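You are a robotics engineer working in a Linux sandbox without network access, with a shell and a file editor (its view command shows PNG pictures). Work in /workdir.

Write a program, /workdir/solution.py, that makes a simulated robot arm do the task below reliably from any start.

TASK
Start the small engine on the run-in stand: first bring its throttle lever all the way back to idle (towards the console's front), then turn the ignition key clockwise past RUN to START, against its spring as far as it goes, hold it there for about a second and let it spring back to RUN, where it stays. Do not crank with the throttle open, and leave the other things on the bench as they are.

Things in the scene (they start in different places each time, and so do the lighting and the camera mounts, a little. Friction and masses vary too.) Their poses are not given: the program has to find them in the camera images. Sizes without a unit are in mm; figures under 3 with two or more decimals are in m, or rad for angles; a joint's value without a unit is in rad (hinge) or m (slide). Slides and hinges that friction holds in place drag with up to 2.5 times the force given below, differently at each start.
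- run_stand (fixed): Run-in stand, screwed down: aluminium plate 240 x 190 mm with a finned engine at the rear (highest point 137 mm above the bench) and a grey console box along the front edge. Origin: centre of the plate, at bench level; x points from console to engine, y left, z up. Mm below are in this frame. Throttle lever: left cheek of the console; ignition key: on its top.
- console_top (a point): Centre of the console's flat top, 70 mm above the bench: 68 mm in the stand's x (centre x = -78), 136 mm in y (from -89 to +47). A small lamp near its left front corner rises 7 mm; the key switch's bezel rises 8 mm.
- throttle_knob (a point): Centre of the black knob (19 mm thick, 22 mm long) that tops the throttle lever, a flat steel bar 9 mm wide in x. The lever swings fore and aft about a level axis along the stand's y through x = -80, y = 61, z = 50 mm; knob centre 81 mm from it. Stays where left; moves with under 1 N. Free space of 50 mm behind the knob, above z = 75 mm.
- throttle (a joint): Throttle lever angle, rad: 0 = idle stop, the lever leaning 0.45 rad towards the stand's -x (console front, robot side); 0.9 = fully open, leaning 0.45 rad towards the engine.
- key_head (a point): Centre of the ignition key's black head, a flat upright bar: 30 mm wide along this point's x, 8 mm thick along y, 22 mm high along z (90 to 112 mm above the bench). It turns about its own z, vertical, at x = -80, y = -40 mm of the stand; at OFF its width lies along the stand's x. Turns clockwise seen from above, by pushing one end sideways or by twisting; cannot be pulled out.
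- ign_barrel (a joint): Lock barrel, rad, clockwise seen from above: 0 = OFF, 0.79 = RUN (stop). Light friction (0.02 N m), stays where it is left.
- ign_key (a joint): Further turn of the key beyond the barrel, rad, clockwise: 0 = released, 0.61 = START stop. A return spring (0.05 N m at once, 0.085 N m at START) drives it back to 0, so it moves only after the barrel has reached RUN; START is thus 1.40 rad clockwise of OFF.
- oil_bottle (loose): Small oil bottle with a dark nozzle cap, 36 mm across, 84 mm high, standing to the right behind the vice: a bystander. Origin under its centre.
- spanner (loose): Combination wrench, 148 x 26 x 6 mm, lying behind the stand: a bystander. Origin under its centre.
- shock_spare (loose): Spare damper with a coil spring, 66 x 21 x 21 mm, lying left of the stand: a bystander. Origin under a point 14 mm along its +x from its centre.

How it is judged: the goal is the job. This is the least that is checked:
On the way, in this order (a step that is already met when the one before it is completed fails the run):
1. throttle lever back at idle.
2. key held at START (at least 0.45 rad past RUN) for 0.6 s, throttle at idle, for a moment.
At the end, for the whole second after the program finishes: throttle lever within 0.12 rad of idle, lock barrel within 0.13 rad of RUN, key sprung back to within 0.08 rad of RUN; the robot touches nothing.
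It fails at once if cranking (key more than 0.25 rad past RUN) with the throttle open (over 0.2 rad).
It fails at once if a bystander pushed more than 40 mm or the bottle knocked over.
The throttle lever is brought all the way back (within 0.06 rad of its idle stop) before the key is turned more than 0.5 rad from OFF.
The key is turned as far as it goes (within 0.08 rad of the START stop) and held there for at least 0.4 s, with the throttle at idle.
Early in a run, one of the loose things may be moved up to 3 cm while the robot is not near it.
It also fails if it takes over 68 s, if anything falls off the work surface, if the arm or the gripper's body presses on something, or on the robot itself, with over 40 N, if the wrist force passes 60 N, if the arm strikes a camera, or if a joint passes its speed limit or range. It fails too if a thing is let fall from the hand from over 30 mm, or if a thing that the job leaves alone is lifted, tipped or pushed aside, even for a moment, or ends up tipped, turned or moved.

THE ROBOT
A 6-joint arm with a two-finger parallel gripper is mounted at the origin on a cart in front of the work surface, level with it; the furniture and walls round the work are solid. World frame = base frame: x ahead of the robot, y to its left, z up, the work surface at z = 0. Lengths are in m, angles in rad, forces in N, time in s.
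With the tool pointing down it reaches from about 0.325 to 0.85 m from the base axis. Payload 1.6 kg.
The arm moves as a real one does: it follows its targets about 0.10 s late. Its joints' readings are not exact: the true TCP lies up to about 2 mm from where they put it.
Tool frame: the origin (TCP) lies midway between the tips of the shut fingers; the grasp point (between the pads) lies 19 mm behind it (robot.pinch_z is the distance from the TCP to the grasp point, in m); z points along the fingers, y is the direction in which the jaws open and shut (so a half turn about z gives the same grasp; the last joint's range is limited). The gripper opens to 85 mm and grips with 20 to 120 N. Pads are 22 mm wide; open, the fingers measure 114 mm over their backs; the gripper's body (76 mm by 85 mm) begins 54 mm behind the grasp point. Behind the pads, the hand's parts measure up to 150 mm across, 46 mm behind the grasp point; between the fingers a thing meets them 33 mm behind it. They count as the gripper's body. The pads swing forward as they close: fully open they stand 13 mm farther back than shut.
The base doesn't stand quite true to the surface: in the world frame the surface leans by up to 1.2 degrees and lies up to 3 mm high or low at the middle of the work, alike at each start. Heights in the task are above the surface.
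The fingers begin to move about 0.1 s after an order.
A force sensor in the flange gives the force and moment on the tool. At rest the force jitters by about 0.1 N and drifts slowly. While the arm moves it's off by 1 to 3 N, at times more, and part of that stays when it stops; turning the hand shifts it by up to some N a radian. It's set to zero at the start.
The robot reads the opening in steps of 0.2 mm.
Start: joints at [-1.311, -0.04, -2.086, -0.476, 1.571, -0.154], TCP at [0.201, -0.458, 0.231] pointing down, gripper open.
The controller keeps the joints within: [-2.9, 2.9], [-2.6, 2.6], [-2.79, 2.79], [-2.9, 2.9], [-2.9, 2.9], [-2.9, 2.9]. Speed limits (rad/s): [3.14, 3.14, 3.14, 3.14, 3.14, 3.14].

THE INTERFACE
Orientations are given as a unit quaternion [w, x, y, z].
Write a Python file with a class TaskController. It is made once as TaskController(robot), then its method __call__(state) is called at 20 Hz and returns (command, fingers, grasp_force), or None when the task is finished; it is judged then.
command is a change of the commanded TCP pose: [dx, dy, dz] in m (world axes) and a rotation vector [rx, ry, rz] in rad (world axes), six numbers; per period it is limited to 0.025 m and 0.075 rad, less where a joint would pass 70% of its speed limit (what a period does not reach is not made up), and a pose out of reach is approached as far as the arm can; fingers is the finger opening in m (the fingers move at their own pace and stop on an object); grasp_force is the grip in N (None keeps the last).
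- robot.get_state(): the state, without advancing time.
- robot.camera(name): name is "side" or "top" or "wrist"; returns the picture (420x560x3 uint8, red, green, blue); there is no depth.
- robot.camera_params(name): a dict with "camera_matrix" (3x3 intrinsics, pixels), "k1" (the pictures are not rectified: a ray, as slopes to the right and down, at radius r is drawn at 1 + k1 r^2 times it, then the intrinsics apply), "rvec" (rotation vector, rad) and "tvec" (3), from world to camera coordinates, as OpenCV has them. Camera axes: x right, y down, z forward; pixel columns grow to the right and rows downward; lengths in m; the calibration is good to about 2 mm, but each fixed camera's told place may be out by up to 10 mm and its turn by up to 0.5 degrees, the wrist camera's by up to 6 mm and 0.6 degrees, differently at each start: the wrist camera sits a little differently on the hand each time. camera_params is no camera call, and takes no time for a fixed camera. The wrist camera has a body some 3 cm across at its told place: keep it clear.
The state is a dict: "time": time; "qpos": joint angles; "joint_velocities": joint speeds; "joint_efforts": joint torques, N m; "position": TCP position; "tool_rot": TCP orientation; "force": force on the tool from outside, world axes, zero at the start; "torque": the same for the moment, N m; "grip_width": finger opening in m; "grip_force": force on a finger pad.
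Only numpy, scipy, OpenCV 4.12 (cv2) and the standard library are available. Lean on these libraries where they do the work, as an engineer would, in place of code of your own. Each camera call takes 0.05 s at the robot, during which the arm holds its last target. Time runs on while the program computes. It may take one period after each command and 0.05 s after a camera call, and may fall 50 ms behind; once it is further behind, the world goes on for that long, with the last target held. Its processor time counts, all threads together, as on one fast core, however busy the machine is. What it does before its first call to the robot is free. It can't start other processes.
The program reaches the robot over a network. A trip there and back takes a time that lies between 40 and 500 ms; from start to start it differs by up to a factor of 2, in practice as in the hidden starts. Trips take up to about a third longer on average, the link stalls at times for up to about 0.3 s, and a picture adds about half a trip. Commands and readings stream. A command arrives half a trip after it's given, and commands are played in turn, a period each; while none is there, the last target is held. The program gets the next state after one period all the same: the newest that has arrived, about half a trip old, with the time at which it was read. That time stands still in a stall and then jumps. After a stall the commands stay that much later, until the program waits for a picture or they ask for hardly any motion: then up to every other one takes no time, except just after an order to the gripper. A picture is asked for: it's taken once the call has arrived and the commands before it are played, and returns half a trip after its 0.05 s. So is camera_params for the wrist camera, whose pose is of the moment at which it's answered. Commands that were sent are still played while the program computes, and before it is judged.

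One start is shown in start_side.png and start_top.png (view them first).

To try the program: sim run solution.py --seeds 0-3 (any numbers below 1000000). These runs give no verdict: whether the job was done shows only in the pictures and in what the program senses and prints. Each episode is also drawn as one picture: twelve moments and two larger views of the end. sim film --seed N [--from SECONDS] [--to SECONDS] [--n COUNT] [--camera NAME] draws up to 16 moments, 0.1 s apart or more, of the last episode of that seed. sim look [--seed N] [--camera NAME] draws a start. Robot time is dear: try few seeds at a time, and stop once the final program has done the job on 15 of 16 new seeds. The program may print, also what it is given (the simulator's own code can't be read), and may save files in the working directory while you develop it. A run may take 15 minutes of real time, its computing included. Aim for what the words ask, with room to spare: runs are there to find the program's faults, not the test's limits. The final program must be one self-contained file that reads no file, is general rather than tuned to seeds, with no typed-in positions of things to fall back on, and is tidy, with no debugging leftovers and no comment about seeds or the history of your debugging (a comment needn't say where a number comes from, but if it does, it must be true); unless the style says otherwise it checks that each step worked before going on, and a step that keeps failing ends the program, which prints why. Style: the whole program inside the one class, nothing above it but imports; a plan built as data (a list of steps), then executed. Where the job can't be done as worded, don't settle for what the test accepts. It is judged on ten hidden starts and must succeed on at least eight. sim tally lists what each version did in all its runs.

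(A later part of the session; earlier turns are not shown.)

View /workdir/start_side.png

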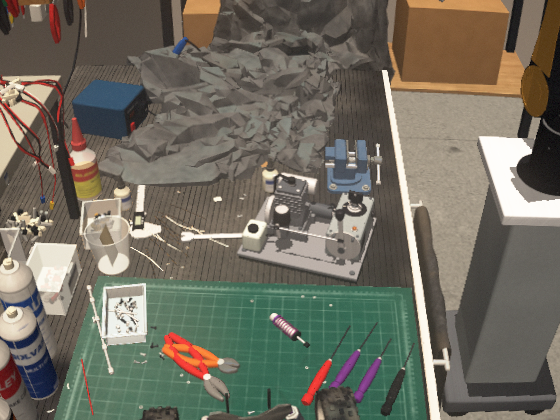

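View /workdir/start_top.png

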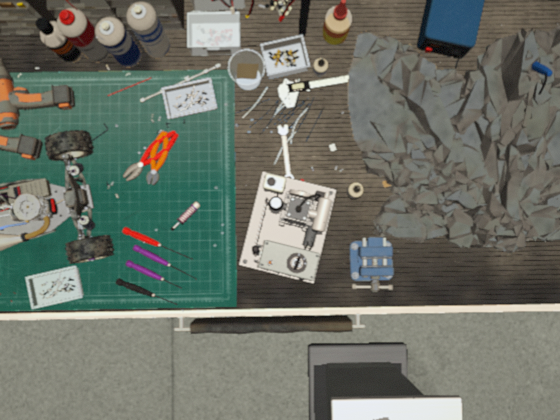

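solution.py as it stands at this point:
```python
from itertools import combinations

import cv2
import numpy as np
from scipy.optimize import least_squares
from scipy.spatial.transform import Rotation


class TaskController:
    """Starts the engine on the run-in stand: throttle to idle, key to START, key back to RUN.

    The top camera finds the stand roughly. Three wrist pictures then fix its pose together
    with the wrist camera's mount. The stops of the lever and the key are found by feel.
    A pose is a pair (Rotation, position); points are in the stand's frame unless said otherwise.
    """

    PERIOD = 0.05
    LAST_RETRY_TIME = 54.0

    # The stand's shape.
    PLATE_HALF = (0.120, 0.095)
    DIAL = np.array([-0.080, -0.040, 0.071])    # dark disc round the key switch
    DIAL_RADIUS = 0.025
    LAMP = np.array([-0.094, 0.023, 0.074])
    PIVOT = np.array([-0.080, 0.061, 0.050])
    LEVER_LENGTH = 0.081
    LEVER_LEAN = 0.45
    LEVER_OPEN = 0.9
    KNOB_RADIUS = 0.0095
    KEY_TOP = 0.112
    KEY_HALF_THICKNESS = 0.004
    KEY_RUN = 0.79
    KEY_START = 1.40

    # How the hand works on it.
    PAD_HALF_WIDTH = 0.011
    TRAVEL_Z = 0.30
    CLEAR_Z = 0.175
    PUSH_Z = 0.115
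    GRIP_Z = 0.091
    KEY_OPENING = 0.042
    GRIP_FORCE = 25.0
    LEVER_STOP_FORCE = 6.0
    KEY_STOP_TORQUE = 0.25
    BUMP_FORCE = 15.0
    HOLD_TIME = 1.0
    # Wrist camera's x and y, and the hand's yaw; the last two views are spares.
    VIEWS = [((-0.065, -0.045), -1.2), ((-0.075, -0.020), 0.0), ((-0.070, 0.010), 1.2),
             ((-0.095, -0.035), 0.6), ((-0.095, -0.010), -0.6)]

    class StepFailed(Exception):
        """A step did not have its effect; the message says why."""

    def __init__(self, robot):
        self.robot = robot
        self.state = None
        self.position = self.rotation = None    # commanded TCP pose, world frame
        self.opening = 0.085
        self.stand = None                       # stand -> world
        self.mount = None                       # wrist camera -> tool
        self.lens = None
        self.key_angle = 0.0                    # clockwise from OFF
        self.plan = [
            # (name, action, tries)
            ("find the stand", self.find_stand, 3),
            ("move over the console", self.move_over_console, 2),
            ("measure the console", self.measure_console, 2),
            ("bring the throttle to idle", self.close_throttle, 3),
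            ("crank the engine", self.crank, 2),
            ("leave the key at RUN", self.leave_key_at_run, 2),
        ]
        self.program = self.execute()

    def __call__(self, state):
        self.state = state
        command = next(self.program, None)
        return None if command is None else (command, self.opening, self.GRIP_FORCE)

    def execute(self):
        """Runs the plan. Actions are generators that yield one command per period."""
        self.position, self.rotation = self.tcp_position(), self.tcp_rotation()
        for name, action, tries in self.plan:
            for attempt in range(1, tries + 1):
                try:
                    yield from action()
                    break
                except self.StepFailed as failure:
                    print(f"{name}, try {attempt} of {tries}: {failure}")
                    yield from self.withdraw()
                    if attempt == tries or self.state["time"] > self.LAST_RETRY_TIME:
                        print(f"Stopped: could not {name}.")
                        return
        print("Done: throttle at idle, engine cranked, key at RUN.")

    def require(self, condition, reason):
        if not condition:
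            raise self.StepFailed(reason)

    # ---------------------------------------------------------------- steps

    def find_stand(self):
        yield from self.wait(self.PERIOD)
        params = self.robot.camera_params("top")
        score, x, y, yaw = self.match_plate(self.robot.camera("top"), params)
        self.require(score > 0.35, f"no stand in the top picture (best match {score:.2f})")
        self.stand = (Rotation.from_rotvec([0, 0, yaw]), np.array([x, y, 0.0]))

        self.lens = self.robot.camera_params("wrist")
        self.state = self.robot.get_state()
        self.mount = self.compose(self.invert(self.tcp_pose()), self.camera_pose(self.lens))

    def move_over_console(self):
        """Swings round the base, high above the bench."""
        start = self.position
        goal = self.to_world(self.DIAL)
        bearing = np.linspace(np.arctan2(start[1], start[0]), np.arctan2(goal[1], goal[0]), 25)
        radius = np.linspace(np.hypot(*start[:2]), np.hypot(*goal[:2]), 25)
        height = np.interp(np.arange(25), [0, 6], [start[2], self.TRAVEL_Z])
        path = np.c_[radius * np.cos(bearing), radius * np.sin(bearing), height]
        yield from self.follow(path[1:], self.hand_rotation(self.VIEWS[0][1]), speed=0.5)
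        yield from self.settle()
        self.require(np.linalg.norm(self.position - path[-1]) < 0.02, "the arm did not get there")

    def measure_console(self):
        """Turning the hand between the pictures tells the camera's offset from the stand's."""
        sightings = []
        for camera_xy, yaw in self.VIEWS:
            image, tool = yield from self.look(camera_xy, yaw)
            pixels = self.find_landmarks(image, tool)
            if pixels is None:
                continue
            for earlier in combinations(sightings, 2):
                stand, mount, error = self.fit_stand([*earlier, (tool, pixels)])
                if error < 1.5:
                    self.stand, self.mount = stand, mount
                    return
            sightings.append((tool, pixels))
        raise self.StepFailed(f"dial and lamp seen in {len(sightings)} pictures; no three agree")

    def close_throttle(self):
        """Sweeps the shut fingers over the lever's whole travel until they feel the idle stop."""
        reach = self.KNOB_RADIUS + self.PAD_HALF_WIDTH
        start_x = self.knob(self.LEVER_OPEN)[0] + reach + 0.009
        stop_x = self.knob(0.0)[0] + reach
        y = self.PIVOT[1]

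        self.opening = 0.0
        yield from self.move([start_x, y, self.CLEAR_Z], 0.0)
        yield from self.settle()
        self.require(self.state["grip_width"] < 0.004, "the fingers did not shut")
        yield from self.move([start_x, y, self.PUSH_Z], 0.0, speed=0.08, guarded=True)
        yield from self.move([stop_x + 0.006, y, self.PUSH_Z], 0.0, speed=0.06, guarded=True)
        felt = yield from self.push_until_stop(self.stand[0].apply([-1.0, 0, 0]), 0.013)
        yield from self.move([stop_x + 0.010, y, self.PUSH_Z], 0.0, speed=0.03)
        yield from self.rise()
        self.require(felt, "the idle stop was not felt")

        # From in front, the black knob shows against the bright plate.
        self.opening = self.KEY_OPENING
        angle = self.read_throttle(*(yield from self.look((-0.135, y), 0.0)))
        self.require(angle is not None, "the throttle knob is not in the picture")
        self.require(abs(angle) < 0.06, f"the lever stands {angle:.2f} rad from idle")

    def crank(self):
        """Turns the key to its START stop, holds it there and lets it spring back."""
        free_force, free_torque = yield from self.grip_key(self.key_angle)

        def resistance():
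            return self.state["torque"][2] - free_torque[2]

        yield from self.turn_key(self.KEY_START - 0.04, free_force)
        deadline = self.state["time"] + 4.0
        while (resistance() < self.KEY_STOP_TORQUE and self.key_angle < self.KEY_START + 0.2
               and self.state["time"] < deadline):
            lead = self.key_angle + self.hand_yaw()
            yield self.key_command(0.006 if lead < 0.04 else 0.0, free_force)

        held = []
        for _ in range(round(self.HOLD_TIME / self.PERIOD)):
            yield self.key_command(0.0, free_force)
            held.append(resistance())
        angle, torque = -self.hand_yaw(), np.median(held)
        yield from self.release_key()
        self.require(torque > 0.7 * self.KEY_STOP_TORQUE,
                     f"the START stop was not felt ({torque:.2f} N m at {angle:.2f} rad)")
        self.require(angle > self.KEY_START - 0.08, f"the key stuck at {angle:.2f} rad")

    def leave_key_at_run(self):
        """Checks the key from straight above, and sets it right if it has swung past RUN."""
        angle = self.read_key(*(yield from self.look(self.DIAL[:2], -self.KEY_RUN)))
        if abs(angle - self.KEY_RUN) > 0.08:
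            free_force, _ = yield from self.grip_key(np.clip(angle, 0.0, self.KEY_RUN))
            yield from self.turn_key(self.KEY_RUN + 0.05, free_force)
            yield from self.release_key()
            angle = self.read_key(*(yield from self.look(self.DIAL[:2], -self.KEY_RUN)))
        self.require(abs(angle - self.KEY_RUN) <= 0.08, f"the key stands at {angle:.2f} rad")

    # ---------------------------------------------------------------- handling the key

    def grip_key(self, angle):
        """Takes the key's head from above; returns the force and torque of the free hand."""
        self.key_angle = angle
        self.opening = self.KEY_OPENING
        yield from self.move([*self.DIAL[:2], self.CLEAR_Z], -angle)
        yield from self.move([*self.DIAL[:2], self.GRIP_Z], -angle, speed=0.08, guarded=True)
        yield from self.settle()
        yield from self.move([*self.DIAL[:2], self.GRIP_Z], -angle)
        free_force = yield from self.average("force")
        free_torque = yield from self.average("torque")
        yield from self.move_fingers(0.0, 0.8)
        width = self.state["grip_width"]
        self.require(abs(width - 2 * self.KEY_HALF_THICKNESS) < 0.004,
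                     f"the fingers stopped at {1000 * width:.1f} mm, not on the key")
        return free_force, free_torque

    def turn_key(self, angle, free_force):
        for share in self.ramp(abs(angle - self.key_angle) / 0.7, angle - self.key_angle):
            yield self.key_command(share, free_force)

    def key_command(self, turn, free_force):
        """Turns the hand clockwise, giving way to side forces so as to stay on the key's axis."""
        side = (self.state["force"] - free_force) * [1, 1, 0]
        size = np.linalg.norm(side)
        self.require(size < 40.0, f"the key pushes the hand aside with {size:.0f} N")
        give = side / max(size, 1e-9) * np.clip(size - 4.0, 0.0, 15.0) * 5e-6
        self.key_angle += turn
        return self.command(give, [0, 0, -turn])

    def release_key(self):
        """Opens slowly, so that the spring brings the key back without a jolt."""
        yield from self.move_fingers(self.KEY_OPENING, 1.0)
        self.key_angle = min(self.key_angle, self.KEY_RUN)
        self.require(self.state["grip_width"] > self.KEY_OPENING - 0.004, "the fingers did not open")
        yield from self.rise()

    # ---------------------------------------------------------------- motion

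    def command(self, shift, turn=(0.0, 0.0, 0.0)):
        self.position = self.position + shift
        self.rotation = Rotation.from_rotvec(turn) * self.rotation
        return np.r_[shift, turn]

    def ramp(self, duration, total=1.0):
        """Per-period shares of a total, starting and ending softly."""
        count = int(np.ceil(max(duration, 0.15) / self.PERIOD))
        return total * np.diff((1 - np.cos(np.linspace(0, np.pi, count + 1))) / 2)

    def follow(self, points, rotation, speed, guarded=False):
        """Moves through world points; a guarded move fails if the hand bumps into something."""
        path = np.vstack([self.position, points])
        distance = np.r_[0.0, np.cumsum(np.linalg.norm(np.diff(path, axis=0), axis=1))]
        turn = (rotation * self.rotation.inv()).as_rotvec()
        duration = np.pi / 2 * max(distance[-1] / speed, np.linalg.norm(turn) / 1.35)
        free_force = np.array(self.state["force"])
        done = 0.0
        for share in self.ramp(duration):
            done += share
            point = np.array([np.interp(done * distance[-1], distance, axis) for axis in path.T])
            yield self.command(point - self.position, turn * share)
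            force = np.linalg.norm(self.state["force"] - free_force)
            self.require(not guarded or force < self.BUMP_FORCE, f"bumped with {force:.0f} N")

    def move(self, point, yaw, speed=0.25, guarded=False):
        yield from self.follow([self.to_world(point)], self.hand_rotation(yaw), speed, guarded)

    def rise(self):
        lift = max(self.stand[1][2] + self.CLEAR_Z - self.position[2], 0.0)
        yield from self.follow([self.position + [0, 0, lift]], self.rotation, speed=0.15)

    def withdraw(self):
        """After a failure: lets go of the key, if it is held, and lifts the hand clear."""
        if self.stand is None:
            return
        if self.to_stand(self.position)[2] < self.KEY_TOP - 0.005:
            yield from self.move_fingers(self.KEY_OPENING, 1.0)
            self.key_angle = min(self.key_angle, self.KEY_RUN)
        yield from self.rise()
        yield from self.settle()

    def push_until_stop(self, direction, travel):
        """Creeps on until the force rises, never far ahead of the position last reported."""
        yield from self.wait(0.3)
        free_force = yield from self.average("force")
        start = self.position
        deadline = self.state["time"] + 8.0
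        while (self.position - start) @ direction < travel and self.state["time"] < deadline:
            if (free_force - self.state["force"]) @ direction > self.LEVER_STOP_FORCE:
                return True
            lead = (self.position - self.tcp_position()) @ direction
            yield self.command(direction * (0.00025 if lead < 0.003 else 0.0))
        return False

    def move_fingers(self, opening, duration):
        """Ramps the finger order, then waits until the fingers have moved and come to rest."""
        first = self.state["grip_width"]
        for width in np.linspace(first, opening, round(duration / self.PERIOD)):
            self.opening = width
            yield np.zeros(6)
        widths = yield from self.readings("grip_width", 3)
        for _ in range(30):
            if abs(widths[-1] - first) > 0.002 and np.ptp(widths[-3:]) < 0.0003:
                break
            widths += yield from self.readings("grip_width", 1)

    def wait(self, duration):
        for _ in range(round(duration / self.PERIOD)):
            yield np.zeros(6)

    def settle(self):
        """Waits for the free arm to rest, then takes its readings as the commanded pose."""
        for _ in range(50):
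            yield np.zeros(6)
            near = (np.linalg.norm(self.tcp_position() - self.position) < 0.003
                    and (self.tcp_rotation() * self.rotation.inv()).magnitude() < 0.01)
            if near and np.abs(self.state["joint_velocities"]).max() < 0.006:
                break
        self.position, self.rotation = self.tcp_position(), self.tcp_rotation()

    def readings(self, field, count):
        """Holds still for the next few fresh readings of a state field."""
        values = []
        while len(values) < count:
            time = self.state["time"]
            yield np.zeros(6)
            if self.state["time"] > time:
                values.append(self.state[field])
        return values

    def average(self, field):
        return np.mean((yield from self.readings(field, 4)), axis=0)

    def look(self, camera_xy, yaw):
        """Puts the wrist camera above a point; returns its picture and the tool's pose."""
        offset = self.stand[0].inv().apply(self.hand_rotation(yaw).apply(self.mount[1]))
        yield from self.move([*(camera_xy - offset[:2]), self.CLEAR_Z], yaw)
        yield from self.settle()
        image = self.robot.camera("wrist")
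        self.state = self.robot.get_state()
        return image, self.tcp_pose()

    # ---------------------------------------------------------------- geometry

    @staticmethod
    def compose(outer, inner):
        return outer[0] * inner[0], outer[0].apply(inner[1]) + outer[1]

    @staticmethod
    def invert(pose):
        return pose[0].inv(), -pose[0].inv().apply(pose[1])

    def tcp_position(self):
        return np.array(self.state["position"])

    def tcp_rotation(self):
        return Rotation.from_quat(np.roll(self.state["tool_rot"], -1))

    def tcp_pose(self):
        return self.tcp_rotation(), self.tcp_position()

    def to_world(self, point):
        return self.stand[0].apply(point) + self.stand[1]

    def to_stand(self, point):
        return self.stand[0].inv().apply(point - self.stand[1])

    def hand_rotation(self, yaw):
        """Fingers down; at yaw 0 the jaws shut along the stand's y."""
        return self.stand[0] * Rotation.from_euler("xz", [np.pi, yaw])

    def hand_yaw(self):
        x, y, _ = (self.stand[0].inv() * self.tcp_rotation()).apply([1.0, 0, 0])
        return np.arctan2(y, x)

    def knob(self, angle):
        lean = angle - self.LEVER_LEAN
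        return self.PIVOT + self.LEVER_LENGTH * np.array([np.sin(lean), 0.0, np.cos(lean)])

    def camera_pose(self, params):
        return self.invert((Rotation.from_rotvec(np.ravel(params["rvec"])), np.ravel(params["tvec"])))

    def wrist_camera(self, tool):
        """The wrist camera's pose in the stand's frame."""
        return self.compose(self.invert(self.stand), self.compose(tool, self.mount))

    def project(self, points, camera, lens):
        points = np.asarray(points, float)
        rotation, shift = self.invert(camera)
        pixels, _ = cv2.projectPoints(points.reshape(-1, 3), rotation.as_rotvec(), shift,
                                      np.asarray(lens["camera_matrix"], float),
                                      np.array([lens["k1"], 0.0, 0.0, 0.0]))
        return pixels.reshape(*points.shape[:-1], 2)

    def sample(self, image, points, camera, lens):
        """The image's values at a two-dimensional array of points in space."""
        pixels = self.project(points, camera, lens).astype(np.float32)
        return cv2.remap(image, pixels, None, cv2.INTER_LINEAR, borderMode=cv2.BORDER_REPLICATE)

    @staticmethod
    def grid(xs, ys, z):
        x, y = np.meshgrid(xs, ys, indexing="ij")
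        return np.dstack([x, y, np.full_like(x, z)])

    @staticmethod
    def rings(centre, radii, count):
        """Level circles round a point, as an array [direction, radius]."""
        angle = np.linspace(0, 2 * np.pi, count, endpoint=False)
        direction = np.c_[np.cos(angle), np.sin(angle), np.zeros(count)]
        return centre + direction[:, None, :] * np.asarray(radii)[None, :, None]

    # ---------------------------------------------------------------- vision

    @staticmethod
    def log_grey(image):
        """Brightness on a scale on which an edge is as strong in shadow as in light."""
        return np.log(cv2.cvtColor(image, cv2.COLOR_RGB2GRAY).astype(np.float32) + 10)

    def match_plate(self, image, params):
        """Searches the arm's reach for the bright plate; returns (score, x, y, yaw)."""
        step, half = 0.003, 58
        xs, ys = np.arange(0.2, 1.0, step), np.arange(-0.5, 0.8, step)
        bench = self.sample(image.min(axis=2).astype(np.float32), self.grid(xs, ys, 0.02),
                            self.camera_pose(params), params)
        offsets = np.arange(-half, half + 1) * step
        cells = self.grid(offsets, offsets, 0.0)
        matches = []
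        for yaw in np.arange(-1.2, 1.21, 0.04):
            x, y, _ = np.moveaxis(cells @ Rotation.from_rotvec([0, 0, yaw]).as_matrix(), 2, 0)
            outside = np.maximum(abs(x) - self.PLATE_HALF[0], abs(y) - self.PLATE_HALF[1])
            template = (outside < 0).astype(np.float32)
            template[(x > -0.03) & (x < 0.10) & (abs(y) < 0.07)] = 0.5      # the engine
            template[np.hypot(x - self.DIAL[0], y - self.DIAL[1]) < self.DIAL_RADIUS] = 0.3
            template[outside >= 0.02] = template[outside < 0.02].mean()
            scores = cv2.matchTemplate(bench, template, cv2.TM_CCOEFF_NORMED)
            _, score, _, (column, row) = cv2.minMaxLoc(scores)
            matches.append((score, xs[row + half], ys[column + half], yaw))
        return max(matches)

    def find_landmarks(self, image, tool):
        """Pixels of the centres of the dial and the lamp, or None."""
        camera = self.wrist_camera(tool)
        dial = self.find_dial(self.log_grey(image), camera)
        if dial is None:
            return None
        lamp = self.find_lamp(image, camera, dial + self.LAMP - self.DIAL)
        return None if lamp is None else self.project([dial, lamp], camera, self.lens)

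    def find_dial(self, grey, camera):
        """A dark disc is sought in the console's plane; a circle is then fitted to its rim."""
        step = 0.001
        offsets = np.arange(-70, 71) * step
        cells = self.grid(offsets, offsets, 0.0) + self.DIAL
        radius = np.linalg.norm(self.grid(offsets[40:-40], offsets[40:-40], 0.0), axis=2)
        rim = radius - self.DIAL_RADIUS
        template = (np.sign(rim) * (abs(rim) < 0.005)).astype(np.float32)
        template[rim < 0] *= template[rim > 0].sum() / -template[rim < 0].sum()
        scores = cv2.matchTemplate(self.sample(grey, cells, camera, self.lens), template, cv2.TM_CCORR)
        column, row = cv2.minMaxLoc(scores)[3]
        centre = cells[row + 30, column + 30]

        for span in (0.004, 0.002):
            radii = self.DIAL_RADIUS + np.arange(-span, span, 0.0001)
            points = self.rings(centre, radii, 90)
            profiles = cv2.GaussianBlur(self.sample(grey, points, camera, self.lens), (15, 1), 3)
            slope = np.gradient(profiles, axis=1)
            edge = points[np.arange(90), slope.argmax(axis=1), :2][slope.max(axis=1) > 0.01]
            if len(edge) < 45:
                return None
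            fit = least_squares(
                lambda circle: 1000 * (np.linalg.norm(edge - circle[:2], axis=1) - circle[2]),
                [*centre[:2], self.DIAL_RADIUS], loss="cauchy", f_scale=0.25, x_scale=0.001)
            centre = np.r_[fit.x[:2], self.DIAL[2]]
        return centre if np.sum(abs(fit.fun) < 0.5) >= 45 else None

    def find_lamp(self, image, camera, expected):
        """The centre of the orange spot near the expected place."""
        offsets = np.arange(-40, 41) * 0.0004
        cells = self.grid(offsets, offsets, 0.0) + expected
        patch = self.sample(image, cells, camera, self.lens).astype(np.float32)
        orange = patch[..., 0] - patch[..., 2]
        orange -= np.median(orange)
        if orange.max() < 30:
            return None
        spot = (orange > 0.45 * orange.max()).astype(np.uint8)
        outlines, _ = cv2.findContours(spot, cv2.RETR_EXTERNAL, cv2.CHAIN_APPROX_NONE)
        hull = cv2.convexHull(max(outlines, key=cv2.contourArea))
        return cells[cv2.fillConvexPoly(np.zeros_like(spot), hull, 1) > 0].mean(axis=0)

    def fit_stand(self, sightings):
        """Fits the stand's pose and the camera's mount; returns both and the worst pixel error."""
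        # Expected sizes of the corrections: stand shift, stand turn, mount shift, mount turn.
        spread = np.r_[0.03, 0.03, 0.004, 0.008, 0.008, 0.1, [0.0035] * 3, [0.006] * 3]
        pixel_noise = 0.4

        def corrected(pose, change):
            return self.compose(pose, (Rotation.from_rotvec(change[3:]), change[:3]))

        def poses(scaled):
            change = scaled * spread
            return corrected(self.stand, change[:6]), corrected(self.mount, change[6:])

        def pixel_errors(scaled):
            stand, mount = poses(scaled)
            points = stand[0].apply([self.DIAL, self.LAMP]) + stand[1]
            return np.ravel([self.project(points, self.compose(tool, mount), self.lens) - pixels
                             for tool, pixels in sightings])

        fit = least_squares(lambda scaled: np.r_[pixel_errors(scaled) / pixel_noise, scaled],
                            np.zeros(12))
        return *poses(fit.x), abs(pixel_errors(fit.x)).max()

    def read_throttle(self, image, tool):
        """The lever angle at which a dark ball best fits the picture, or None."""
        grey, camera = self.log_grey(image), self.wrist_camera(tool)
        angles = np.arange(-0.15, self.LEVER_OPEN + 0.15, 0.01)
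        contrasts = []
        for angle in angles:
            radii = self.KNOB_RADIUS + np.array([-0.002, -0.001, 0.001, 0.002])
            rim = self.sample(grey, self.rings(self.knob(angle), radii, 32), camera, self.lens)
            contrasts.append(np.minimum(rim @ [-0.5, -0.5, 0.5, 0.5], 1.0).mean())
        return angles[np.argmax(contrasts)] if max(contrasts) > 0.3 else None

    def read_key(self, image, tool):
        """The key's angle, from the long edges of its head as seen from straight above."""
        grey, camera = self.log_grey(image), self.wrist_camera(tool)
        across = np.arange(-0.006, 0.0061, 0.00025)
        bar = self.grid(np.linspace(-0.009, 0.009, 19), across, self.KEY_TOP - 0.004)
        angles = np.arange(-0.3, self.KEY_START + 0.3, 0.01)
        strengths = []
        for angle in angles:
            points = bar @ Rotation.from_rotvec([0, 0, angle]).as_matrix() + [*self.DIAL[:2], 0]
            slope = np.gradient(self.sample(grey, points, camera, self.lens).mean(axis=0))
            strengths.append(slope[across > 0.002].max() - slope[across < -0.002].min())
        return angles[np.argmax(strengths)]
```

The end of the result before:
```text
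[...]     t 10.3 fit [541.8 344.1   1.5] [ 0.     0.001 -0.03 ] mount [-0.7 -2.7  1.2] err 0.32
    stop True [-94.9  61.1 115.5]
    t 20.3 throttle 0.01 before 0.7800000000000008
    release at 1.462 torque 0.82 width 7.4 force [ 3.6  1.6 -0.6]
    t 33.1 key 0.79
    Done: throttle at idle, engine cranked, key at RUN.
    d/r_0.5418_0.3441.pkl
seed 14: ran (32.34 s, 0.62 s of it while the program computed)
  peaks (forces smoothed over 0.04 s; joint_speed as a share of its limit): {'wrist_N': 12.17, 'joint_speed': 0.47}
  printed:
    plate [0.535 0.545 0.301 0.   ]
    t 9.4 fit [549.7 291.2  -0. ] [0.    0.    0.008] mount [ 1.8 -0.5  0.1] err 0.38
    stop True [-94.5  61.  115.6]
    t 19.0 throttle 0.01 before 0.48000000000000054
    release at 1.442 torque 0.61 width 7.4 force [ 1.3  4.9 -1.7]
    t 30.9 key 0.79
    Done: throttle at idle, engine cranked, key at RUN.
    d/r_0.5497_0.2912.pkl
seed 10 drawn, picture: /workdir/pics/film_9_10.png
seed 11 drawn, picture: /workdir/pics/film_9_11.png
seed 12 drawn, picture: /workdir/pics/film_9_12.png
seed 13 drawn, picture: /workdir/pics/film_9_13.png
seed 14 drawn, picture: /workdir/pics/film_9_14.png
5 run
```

```bash
cd /workdir; cat > chk.py <<'E'
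import pickle,glob,sys,numpy as np,cv2
from solution import *
o=[]
for f in sys.argv[1:]:
    L,V,stand,mount,lens=pickle.load(open(f,'rb')); c=TaskController(None); c.stand,c.mount,c.lens=stand,mount,lens
    F=np.linalg.norm(L[:,9:12],axis=1); t=L[:,0]
    lever=(L[:,2]>50)&(L[:,3]<130); key=(L[:,2]<-30)&(L[:,3]<93); 
    st=key&(L[:,12]>.25); n=key&(L[:,7]>1.32)&(L[:,13]<9.5)
    im,tool=V[-2]; g=c.log_grey(im); cam=c.wrist_camera(tool)
    con=[np.minimum(c.sample(g,c.rings(c.knob(a),.0095+np.array([-.002,-.001,.001,.002]),32),cam,lens)@[-.5,-.5,.5,.5],1).mean() for a in np.arange(-.15,1.05,.01)]
    print(f[2:],'views',len(V),'Fmax lever %.1f key %.1f else %.1f'%(F[lever].max(),F[key].max(),F[~lever&~key].max()),'at stop %.2f s, within .08 %.2f s'%(np.ptp(t[st]),np.ptp(t[n])),'contrast %.2f other %.2f'%(max(con),max(con[30:])))
    a=im[20:260,160:400].copy(); k=c.project([c.knob(0)],cam,lens)[0]-[160,20]; cv2.circle(a,tuple(int(round(v)) for v in k),2,(255,0,0),-1)
    o.append(np.vstack([a,cv2.resize(V[-1][0][50:170,216:336],(240,240),interpolation=cv2.INTER_CUBIC)]))
while len(o)%8 and len(o)>8:o.append(o[0]*0)
cv2.imwrite('m.png',np.vstack([np.hstack(o[i:i+8]) for i in range(0,len(o),8)])[...,::-1])
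E
python chk.py $(ls -tr d/r_*)
```

View /workdir/m.png

```bash
cd /workdir; sim film --seed 13 --from 11 --to 30 --n 16 --camera wrist
```

```text
r_0.5608_0.3026.pkl views 5 Fmax lever 10.7 key 8.5 else 6.3 at stop 1.25 s, within .08 2.00 s contrast 0.95 other 0.32
r_0.5577_0.2612.pkl views 5 Fmax lever 13.5 key 10.5 else 6.0 at stop 1.25 s, within .08 2.00 s contrast 0.92 other 0.23
r_0.5418_0.3441.pkl views 5 Fmax lever 19.2 key 9.9 else 9.6 at stop 1.40 s, within .08 2.25 s contrast 0.84 other 0.28
r_0.5992_0.2727.pkl views 5 Fmax lever 11.1 key 7.1 else 4.9 at stop 1.30 s, within .08 2.05 s contrast 0.97 other 0.22
r_0.5821_0.2593.pkl views 5 Fmax lever 14.9 key 9.2 else 3.7 at stop 1.25 s, within .08 1.95 s contrast 0.97 other 0.32
r_0.5497_0.2912.pkl views 5 Fmax lever 13.3 key 8.0 else 2.8 at stop 1.25 s, within .08 2.00 s contrast 0.74 other 0.16
```

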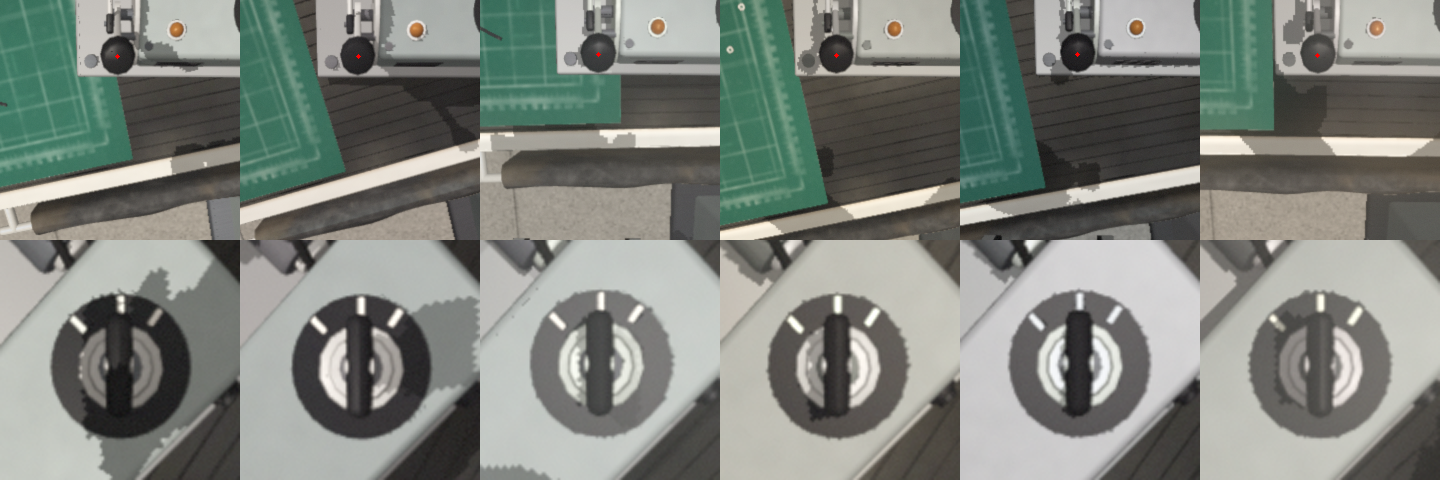

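```text
picture: /workdir/pics/part_0_13.png
```

```bash
cd /workdir; python -c "
import pickle,numpy as np
for f in ('d/r_0.5418_0.3441.pkl','d/r_0.5577_0.2612.pkl'):
  L=pickle.load(open(f,'rb'))[0]
  F=np.linalg.norm(L[:,9:12],axis=1)
  m=(F>5)&~((L[:,2]<-30)&(L[:,3]<93))
  m=np.convolve(m,[1,1,1],'same')>0
  print(f)
  for l in L[m]: print(' '.join('%7.2f'%v for v in l))"
```

View /workdir/pics/part_0_13.png

```text
d/r_0.5418_0.3441.pkl
   8.94 -129.61  -28.90  174.70 -114.14  -44.98  174.81   -0.55    0.00    3.19   -3.62   -0.63    0.15   84.97    0.00
   8.99 -127.44  -31.43  174.72 -112.42  -46.83  174.85   -0.62    0.00    2.90   -4.54   -0.11    0.16   84.97    0.00
   9.04 -125.31  -33.99  174.71 -110.88  -48.48  174.89   -0.69    0.00    4.54   -3.43   -0.11    0.16   84.97    0.00
   9.09 -123.22  -36.50  174.71 -109.54  -49.92  174.92   -0.75    0.00    4.10   -3.94   -0.18    0.15   84.97    0.00
   9.14 -121.04  -38.82  174.95 -108.43  -51.11  174.95   -0.82    0.00    4.68   -4.55    0.37    0.18   84.97    0.00
   9.19 -118.89  -41.04  175.25 -107.54  -52.06  174.97   -0.88    0.00    4.16   -3.01   -0.31    0.17   84.97    0.00
   9.24 -116.83  -43.10  175.59 -106.90  -52.75  174.99   -0.93    0.00    5.26   -3.25   -0.28    0.18   84.97    0.00
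   9.29 -114.95  -45.03  175.78 -106.52  -53.17  175.00   -0.99    0.00    4.69   -3.58   -0.15    0.18   84.97    0.00
   9.34 -113.24  -46.78  175.90 -106.39  -53.31  175.00   -1.04    0.00    5.01   -3.64   -0.36    0.20   84.97    0.00
   9.39 -111.77  -48.36  175.96 -106.39  -53.31  175.00   -1.08    0.00    4.80   -3.51   -0.14    0.18   84.97    0.00
   9.44 -110.50  -49.73  175.98 -106.39  -53.31  175.00   -1.11    0.00    5.70   -2.68    0.32    0.19   84.97    0.00
   9.49 -109.47  -50.85  176.01 -106.39  -53.31  175.00   -1.14    0.00    5.35   -3.02    0.07    0.18   84.97    0.00
   9.54 -108.66  -51.72  176.03 -106.39  -53.31  175.00   -1.17    0.00    6.00   -3.88   -0.13    0.21   84.97    0.00
   9.59 -108.09  -52.32  176.05 -106.39  -53.31  175.00   -1.18    0.00    5.79   -2.80    0.10    0.19   84.97    0.00
   9.64 -107.72  -52.67  176.01 -106.39  -53.31  175.00   -1.19    0.00    5.97   -3.00    0.31    0.19   84.97    0.00
   9.69 -107.44  -52.83  175.97 -106.39  -53.31  175.00   -1.20    0.00    6.02   -3.22    0.62    0.21   84.97    0.00
   9.74 -107.21  -52.91  175.91 -106.39  -53.31  175.00   -1.20    0.00    6.14   -2.96    0.60    0.20   84.97    0.00
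   9.79 -107.03  -52.97  175.85 -106.39  -53.31  175.00   -1.20    0.00    6.15   -2.94    0.49    0.21   84.97    0.00
   9.84 -106.88  -53.02  175.78 -106.39  -53.31  175.00   -1.20    0.00    6.34   -3.05    0.33    0.21   84.97    0.00
   9.89 -106.75  -53.07  175.72 -106.39  -53.31  175.00   -1.20    0.00    6.21   -3.00    0.50    0.21   84.97    0.00
   9.94 -101.06  -44.05  173.97 -101.07  -43.57  174.08   -1.19    0.00    6.21   -2.85    0.35    0.21   84.97    0.00
  10.33 -101.05  -44.06  173.96 -100.26  -42.59  174.09   -1.19    0.00    5.81   -2.95    0.09    0.18   84.97    0.00
  10.38 -101.03  -44.06  173.98  -98.93  -40.96  174.11   -1.19    0.00    6.07   -3.00    0.35    0.20   84.97    0.00
  10.43 -101.04  -44.06  173.96  -97.08  -38.71  174.13   -1.19    0.00    5.91   -2.90    0.14    0.19   84.97    0.00
  10.48 -101.03  -44.05  173.98  -94.75  -35.86  174.15   -1.19    0.00    6.10   -2.93    0.16    0.17   84.97    0.00
  10.53 -101.01  -44.05  173.96  -91.95  -32.46  174.18   -1.19    0.00    5.81   -2.96    0.36    0.20   84.97    0.00
  10.58 -100.76  -43.91  173.96  -88.74  -28.54  174.22   -1.19    0.00    5.71   -3.34    0.33    0.20   84.53    0.00
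  10.63 -100.04  -43.51  173.97  -85.14  -24.15  174.25   -1.18    0.00    6.14   -3.84   -0.04    0.19   78.40    0.00
  10.68  -98.85  -42.53  173.99  -81.20  -19.36  174.30   -1.16    0.00    5.55   -3.48    0.37    0.20   71.61    0.00
  10.73  -97.25  -40.83  174.02  -76.98  -14.21  174.34   -1.14    0.00    5.37   -3.08    0.08    0.19   64.61    0.00
  10.78  -95.21  -38.50  174.04  -72.52   -8.78  174.39   -1.12    0.00    5.42   -4.01   -0.56    0.19   57.38    0.00
  10.83  -92.73  -35.54  174.07  -67.88   -3.12  174.44   -1.08    0.00    5.12   -3.51   -0.39    0.20   49.93    0.00
  10.88  -89.79  -32.04  174.12  -63.12    2.68  174.49   -1.04    0.00    4.96   -3.65    0.17    0.21   42.27    0.00
  10.93  -86.47  -28.02  174.16  -58.31    8.55  174.54   -1.00    0.00    5.07   -3.84    0.72    0.20   34.38    0.00
  10.98  -82.78  -23.56  174.20  -53.49   14.42  174.59   -0.94    0.00    4.72   -4.20   -0.28    0.19   26.28    0.00
  11.03  -78.76  -18.71  174.25  -48.73   20.22  174.64   -0.89    0.00    4.47   -3.51   -0.08    0.18   18.40    0.00
  11.08  -74.48  -13.52  174.29  -44.09   25.87  174.69   -0.83    0.00    3.99   -2.75    0.72    0.19   10.51    0.00
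  11.13  -69.98   -8.05  174.35  -39.63   31.31  174.74   -0.77    0.00    4.42   -4.44   -0.06    0.16    3.07    0.00
  11.18  -65.32   -2.42  174.39  -35.41   36.45  174.78   -0.70    0.00    4.73   -4.28   -0.79    0.17    0.00    0.00
  11.23  -60.56    3.37  174.46  -31.47   41.25  174.83   -0.64    0.00    4.40   -3.84   -0.09    0.17    0.00    0.00
  11.28  -55.76    9.20  174.51  -27.87   45.64  174.87   -0.57    0.00    4.78   -3.18    0.78    0.16    0.00    0.00
  11.33  -50.98   15.00  174.55  -24.66   49.56  174.90   -0.50    0.00    3.75   -3.88    0.80    0.18    0.00    0.00
  11.38  -46.28   20.71  174.59  -21.86   52.96  174.93   -0.44    0.00    4.29   -4.26   -0.21    0.15    0.00    0.00
  11.43  -41.71   26.25  174.65  -19.53   55.81  174.95   -0.38    0.00    4.30   -3.79    0.26    0.14    0.00    0.00
  11.48  -37.35   31.57  174.69  -17.68   58.06  174.97   -0.32    0.00    2.90   -3.59   -0.41    0.15    0.00    0.00
  14.23  -34.81   61.46  114.94  -53.48   61.00  115.00   -0.00    0.00    2.99   -2.69    0.38    0.10   -0.00    0.44
  14.28  -36.97   61.13  115.26  -56.43   61.00  115.00   -0.00    0.00    3.94   -3.69    0.44    0.09   -0.00    0.49
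  14.33  -39.68   61.11  115.35  -59.35   61.00  115.00   -0.00    0.00    3.17   -3.00    0.16    0.09    0.00    0.43
  17.03  -94.23   61.63  115.05  -95.48   61.00  115.00   -0.00    0.00    3.38   -3.28   -0.34    0.08    0.00    0.20
  17.08  -94.41   61.62  115.07  -95.73   61.00  115.00   -0.00    0.00    4.33   -3.21   -0.70    0.10    0.00    0.62
  17.13  -94.47   61.55  115.16  -95.98   61.00  115.00   -0.00    0.00    4.39   -2.73   -0.85    0.09    0.00    0.70
  17.18  -94.55   61.48  115.23  -96.23   61.00  115.00   -0.00    0.00    4.46   -2.20   -0.61    0.09   -0.00    0.86
  17.23  -94.62   61.39  115.31  -96.48   61.00  115.00   -0.00    0.00    5.07   -1.73   -0.61    0.07   -0.00    1.12
  17.28  -94.66   61.27  115.39  -96.73   61.00  115.00   -0.00    0.00    5.15   -1.36   -0.56    0.07   -0.00    1.30
  17.33  -94.72   61.15  115.43  -96.98   61.00  115.00    0.00    0.00    6.12   -0.60   -0.68    0.05   -0.00    1.68
  17.38  -94.77   61.06  115.51  -97.23   61.00  115.00    0.00    0.00    7.01   -0.26   -0.89    0.05   -0.00    2.02
  17.43  -94.93   61.07  115.52  -97.08   61.00  115.00    0.00    0.00   10.11   -0.02   -3.03    0.08   -0.00    3.49
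  17.48  -94.98   61.04  115.57  -96.61   61.00  115.00    0.00    0.00   11.68    1.06   -3.65    0.04   -0.00    4.18
  17.53  -95.05   61.00  115.56  -95.87   61.00  115.00    0.00    0.00   12.88    1.66   -4.82    0.03   -0.00    4.89
  17.58  -95.11   60.97  115.60  -94.88   61.00  115.00    0.00    0.00   14.54    2.52   -6.09    0.05   -0.00    5.63
  17.63  -95.16   60.93  115.63  -93.69   61.00  115.00    0.00    0.00   16.07    2.86   -6.89    0.04   -0.00    6.40
  17.68  -95.20   60.89  115.65  -92.37   61.00  115.00    0.00    0.00   17.19    3.65   -7.65    0.02   -0.00    6.94
  17.73  -95.20   60.89  115.66  -90.98   61.00  115.00    0.00    0.00   17.07    3.99   -7.85    0.01   -0.00    6.93
  17.78  -95.20   60.88  115.65  -89.59   61.00  115.00    0.00    0.00   17.01    3.53   -8.04    0.01   -0.00    6.94
  17.83  -95.19   60.87  115.66  -88.27   61.00  115.00    0.00    0.00   16.79    3.47   -8.10    0.02   -0.00    6.88
  17.88  -95.06   60.96  115.80  -87.09   61.00  115.00    0.00    0.00   12.07    0.47   -6.22    0.04   -0.00    4.71
  17.93  -94.78   61.04  115.78  -86.10   61.00  115.00    0.00    0.00    5.52   -1.96   -1.99    0.08    0.00    1.81
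  17.98  -94.43   61.29  115.68  -85.35   61.00  115.00   -0.00    0.00    1.72   -3.54    0.22    0.09    0.00    0.00
  19.13  -86.48   61.23  175.61 -145.63   65.15  174.97    0.00    0.00    2.92   -2.59    0.38    0.12    7.23    0.00
  19.18  -88.82   59.87  175.49 -157.50   65.95  174.97    0.00    0.00    6.13   -7.43    0.24    0.07   13.36    0.00
  19.23  -96.22   60.34  175.17 -168.92   66.73  174.98    0.00    0.00    3.26   -3.42    0.59    0.09   22.12    0.00
d/r_0.5577_0.2612.pkl
  16.27  -94.07   61.05  115.17  -96.23   61.00  115.00    0.00    0.00    4.10    2.04   -0.24   -0.00   -0.00    0.75
  16.32  -94.14   60.96  115.23  -96.48   61.00  115.00    0.00    0.00    4.43    2.75   -0.22   -0.00   -0.00    0.96
  16.37  -94.17   60.84  115.27  -96.73   61.00  115.00    0.00    0.00    5.32    2.62   -0.03   -0.02   -0.00    1.06
  16.42  -94.39   60.89  115.31  -96.98   61.00  115.00    0.00    0.00    7.03    3.01   -1.40   -0.03    0.00    2.04
  16.47  -94.51   60.88  115.34  -97.23   61.00  115.00    0.00    0.00    8.64    3.13   -1.79   -0.00    0.00    2.67
  16.52  -94.58   60.85  115.38  -97.08   61.00  115.00    0.00    0.00   10.16    3.34   -2.72   -0.02   -0.00    3.03
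  16.57  -94.65   60.81  115.41  -96.61   61.00  115.00    0.00    0.00   11.11    3.97   -3.36   -0.01   -0.00    3.31
  16.62  -94.72   60.76  115.44  -95.87   61.00  115.00    0.00    0.00   11.37    4.32   -3.53   -0.04    0.00    3.59
  16.67  -94.79   60.73  115.52  -94.88   61.00  115.00    0.00    0.00   12.11    4.15   -3.38   -0.02    0.00    3.80
  16.72  -94.83   60.70  115.60  -93.69   61.00  115.00    0.00    0.00   12.20    4.16   -3.39   -0.03    0.00    3.94
  16.77  -94.83   60.69  115.60  -92.37   61.00  115.00    0.00    0.00   12.15    4.05   -3.50   -0.03    0.00    3.93
  16.82  -94.83   60.70  115.61  -90.98   61.00  115.00    0.00    0.00   12.29    4.10   -3.67   -0.04    0.00    3.91
  16.87  -94.83   60.69  115.61  -89.59   61.00  115.00    0.00    0.00   11.92    4.08   -3.23   -0.03    0.00    3.91
  16.92  -94.62   60.76  115.78  -88.27   61.00  115.00    0.00    0.00    7.44    2.01   -1.82   -0.00    0.00    2.14
  16.97  -94.35   60.80  115.76  -87.09   61.00  115.00    0.00    0.00    4.00    0.88   -0.21    0.00    0.00    0.71
  20.72  -80.01  -40.01  174.06  -80.00  -40.00  163.40   -0.00    0.00    1.22    0.76   -0.04    0.01   42.05    0.00
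  20.77  -80.39  -38.50  173.57  -80.00  -40.00  160.50   -0.00    0.00   -1.76    5.66    0.53    0.00   42.05    0.00
  20.82  -79.91  -38.63  172.36  -80.00  -40.00  157.36   -0.00    0.00    1.69    0.78    0.77    0.01   42.05    0.00
```

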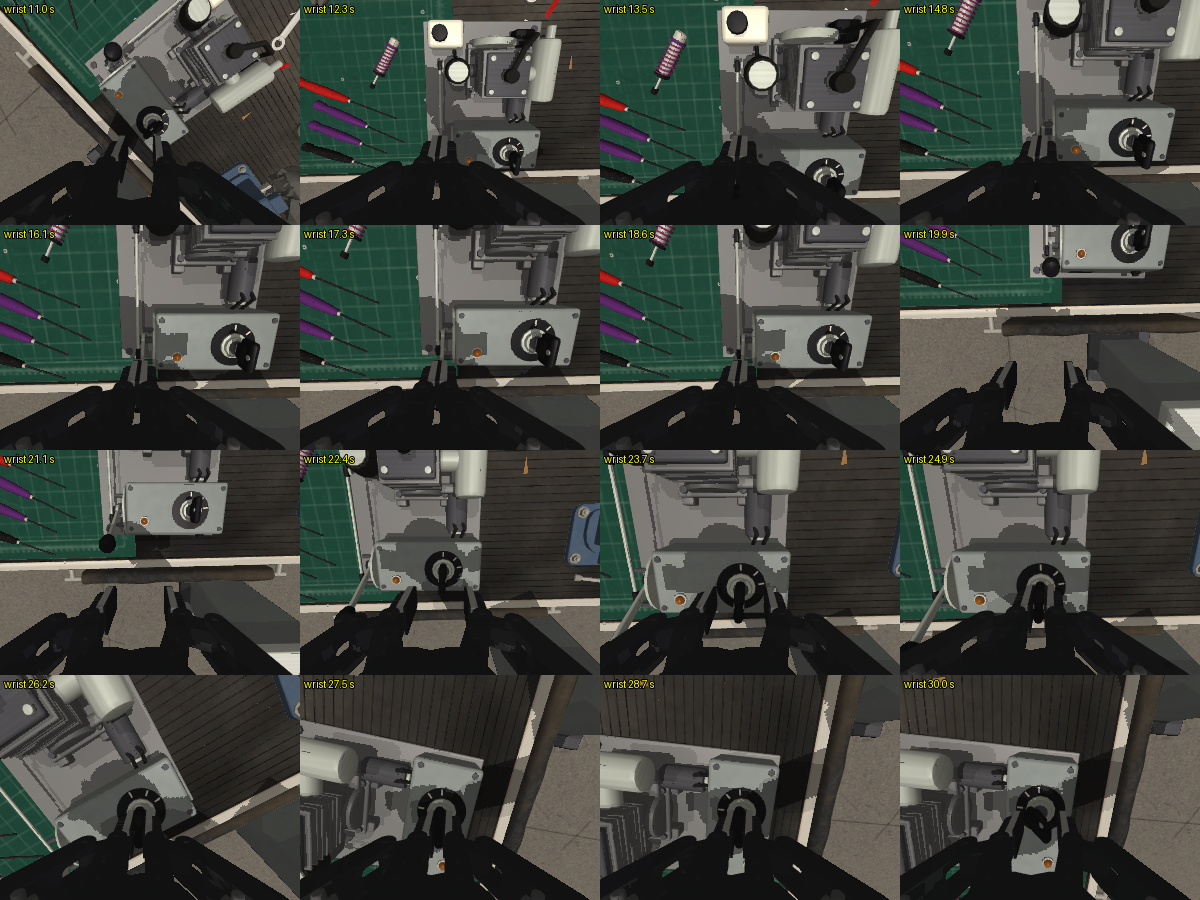

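```bash
cd /workdir; python - <<'E'
s=open('solution.py').read()
def rep(a,b):
    global s
    assert s.count(a)==1,a
    s=s.replace(a,b)
a=s.index('        free_force, free_torque = yield from self.grip_key'); b=s.index('    def leave_key_at_run')
s=s[:a]+'''        free_force = yield from self.grip_key(self.key_angle)
        spring_torque = yield from self.turn_key_to_stop(free_force)
        held = []
        for _ in range(round(self.HOLD_TIME / self.PERIOD)):
            yield self.key_command(0.0, free_force)
            held.append(self.state["torque"][2] - spring_torque)
        angle, torque = -self.hand_yaw(), np.median(held)
        yield from self.release_key()
        self.require(torque > 0.7 * self.KEY_STOP_TORQUE,
                     f"the START stop was not felt ({torque:.2f} N m at {angle:.2f} rad)")

'''+s[b:]
rep('free_force, _ = yield','free_force = yield')
rep('returns the force and torque of the free hand','returns the force reading of the free hand')
rep('''        free_torque = yield from self.average("torque")
''','')
rep('return free_force, free_torque','return free_force')
rep('KEY_STOP_TORQUE = 0.25','KEY_STOP_TORQUE = 0.15')
rep('LEVER_STOP_FORCE = 6.0','LEVER_STOP_FORCE = 5.0')
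rep('''    def key_command(''','''    def turn_key_to_stop(self, free_force):
        """Turns on until the torque rises; returns the torque reading from before the rise.

        That reading is taken just short of the stop, as the sensor's zero shifts with the turn.
        """
        short_of_stop = self.KEY_START - 0.04
        yield from self.turn_key(short_of_stop, free_force)
        spring_torque = self.state["torque"][2]
        deadline = self.state["time"] + 4.0
        while self.key_angle < self.KEY_START + 0.15 and self.state["time"] < deadline:
            angle, rise = -self.hand_yaw(), self.state["torque"][2] - spring_torque
            if angle < short_of_stop:
                spring_torque += 0.5 * rise
            elif rise > self.KEY_STOP_TORQUE:
                break
            yield self.key_command(0.005 if self.key_angle - angle < 0.03 else 0.0, free_force)
        return spring_torque

    def key_command(''')
rep('''    def average(self, field):
        return np.mean((yield from self.readings(field, 4)), axis=0)''','''    def resting_force(self):
        return np.mean((yield from self.readings("force", 4)), axis=0)''')
s=s.replace('self.average("force")','self.resting_force()')
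open('solution.py','w').write(s)
E
cat solution.py wrap.txt > dev.py
cat dev.py - > fault.py <<'E'
Base2=TaskController
class TaskController(Base2):
    seen=set()
    def once(s,k):
        r=k not in s.seen; s.seen=s.seen|{k}; return r
    def find_landmarks(s,*a):
        return None if s.once('l') else super().find_landmarks(*a)
    def push_until_stop(s,d,t):
        return (yield from super().push_until_stop(d,.001 if s.once('p') else t))
    def read_key(s,*a):
        r=super().read_key(*a); return .6 if s.once('k') else r
E
rm d/r_*; sim run fault.py --seeds 20; sim run dev.py --seeds 13; python chk.py d/r_* 2>&1
```

```text
seed 20: ran (49.71 s, 0.12 s of it while the program computed)
  peaks (forces smoothed over 0.04 s; joint_speed as a share of its limit): {'wrist_N': 11.97, 'joint_speed': 0.47}
  printed:
    plate [0.501 0.548 0.286 0.   ]
    t 11.5 fit [5.556e+02 2.970e+02 4.000e-01] [-0.001 -0.     0.017] mount [0.3 1.  0.3] err 0.67
    stop False [-88.5  61.1 115. ]
    bring the throttle to idle, try 1 of 3: the idle stop was not felt
    stop True [-94.4  59.9 114.9]
    t 27.8 throttle 0.01 before None
    release at 1.442 torque 0.55 width 7.4 force [-5.1  0.2  6.4]
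    t 40.3 key 0.79
    release at 0.632 torque 0.02 width 7.4 force [-5.4  3.   1.8]
    t 48.3 key 0.78
    Done: throttle at idle, engine cranked, key at RUN.
    d/r_0.5556_0.2970.pkl
seed 20 drawn, picture: /workdir/pics/film_10_20.png
1 run
seed 13: ran (34.73 s, 0.46 s of it while the program computed)
  peaks (forces smoothed over 0.04 s; joint_speed as a share of its limit): {'wrist_N': 18.02, 'joint_speed': 0.47}
  printed:
    plate [ 0.514  0.548  0.352 -0.04 ]
    t 10.4 fit [541.8 344.1   1.5] [ 0.     0.001 -0.03 ] mount [-0.7 -2.7  1.2] err 0.37
    stop True [-94.9  61.1 115.5]
    t 20.5 throttle 0.01 before 0.7800000000000008
    release at 1.440 torque 0.62 width 7.4 force [ 2.6 -0.1 -2.6]
    t 33.3 key 0.79
    Done: throttle at idle, engine cranked, key at RUN.
    d/r_0.5418_0.3441.pkl
seed 13 drawn, picture: /workdir/pics/film_11_13.png
1 run
r_0.5418_0.3441.pkl views 5 Fmax lever 18.9 key 9.4 else 7.4 at stop 1.35 s, within .08 2.35 s contrast 0.84 other 0.29
r_0.5556_0.2970.pkl views 7 Fmax lever 8.2 key 8.5 else 12.5 at stop 1.35 s, within .08 2.35 s contrast 0.23 other 0.02
```

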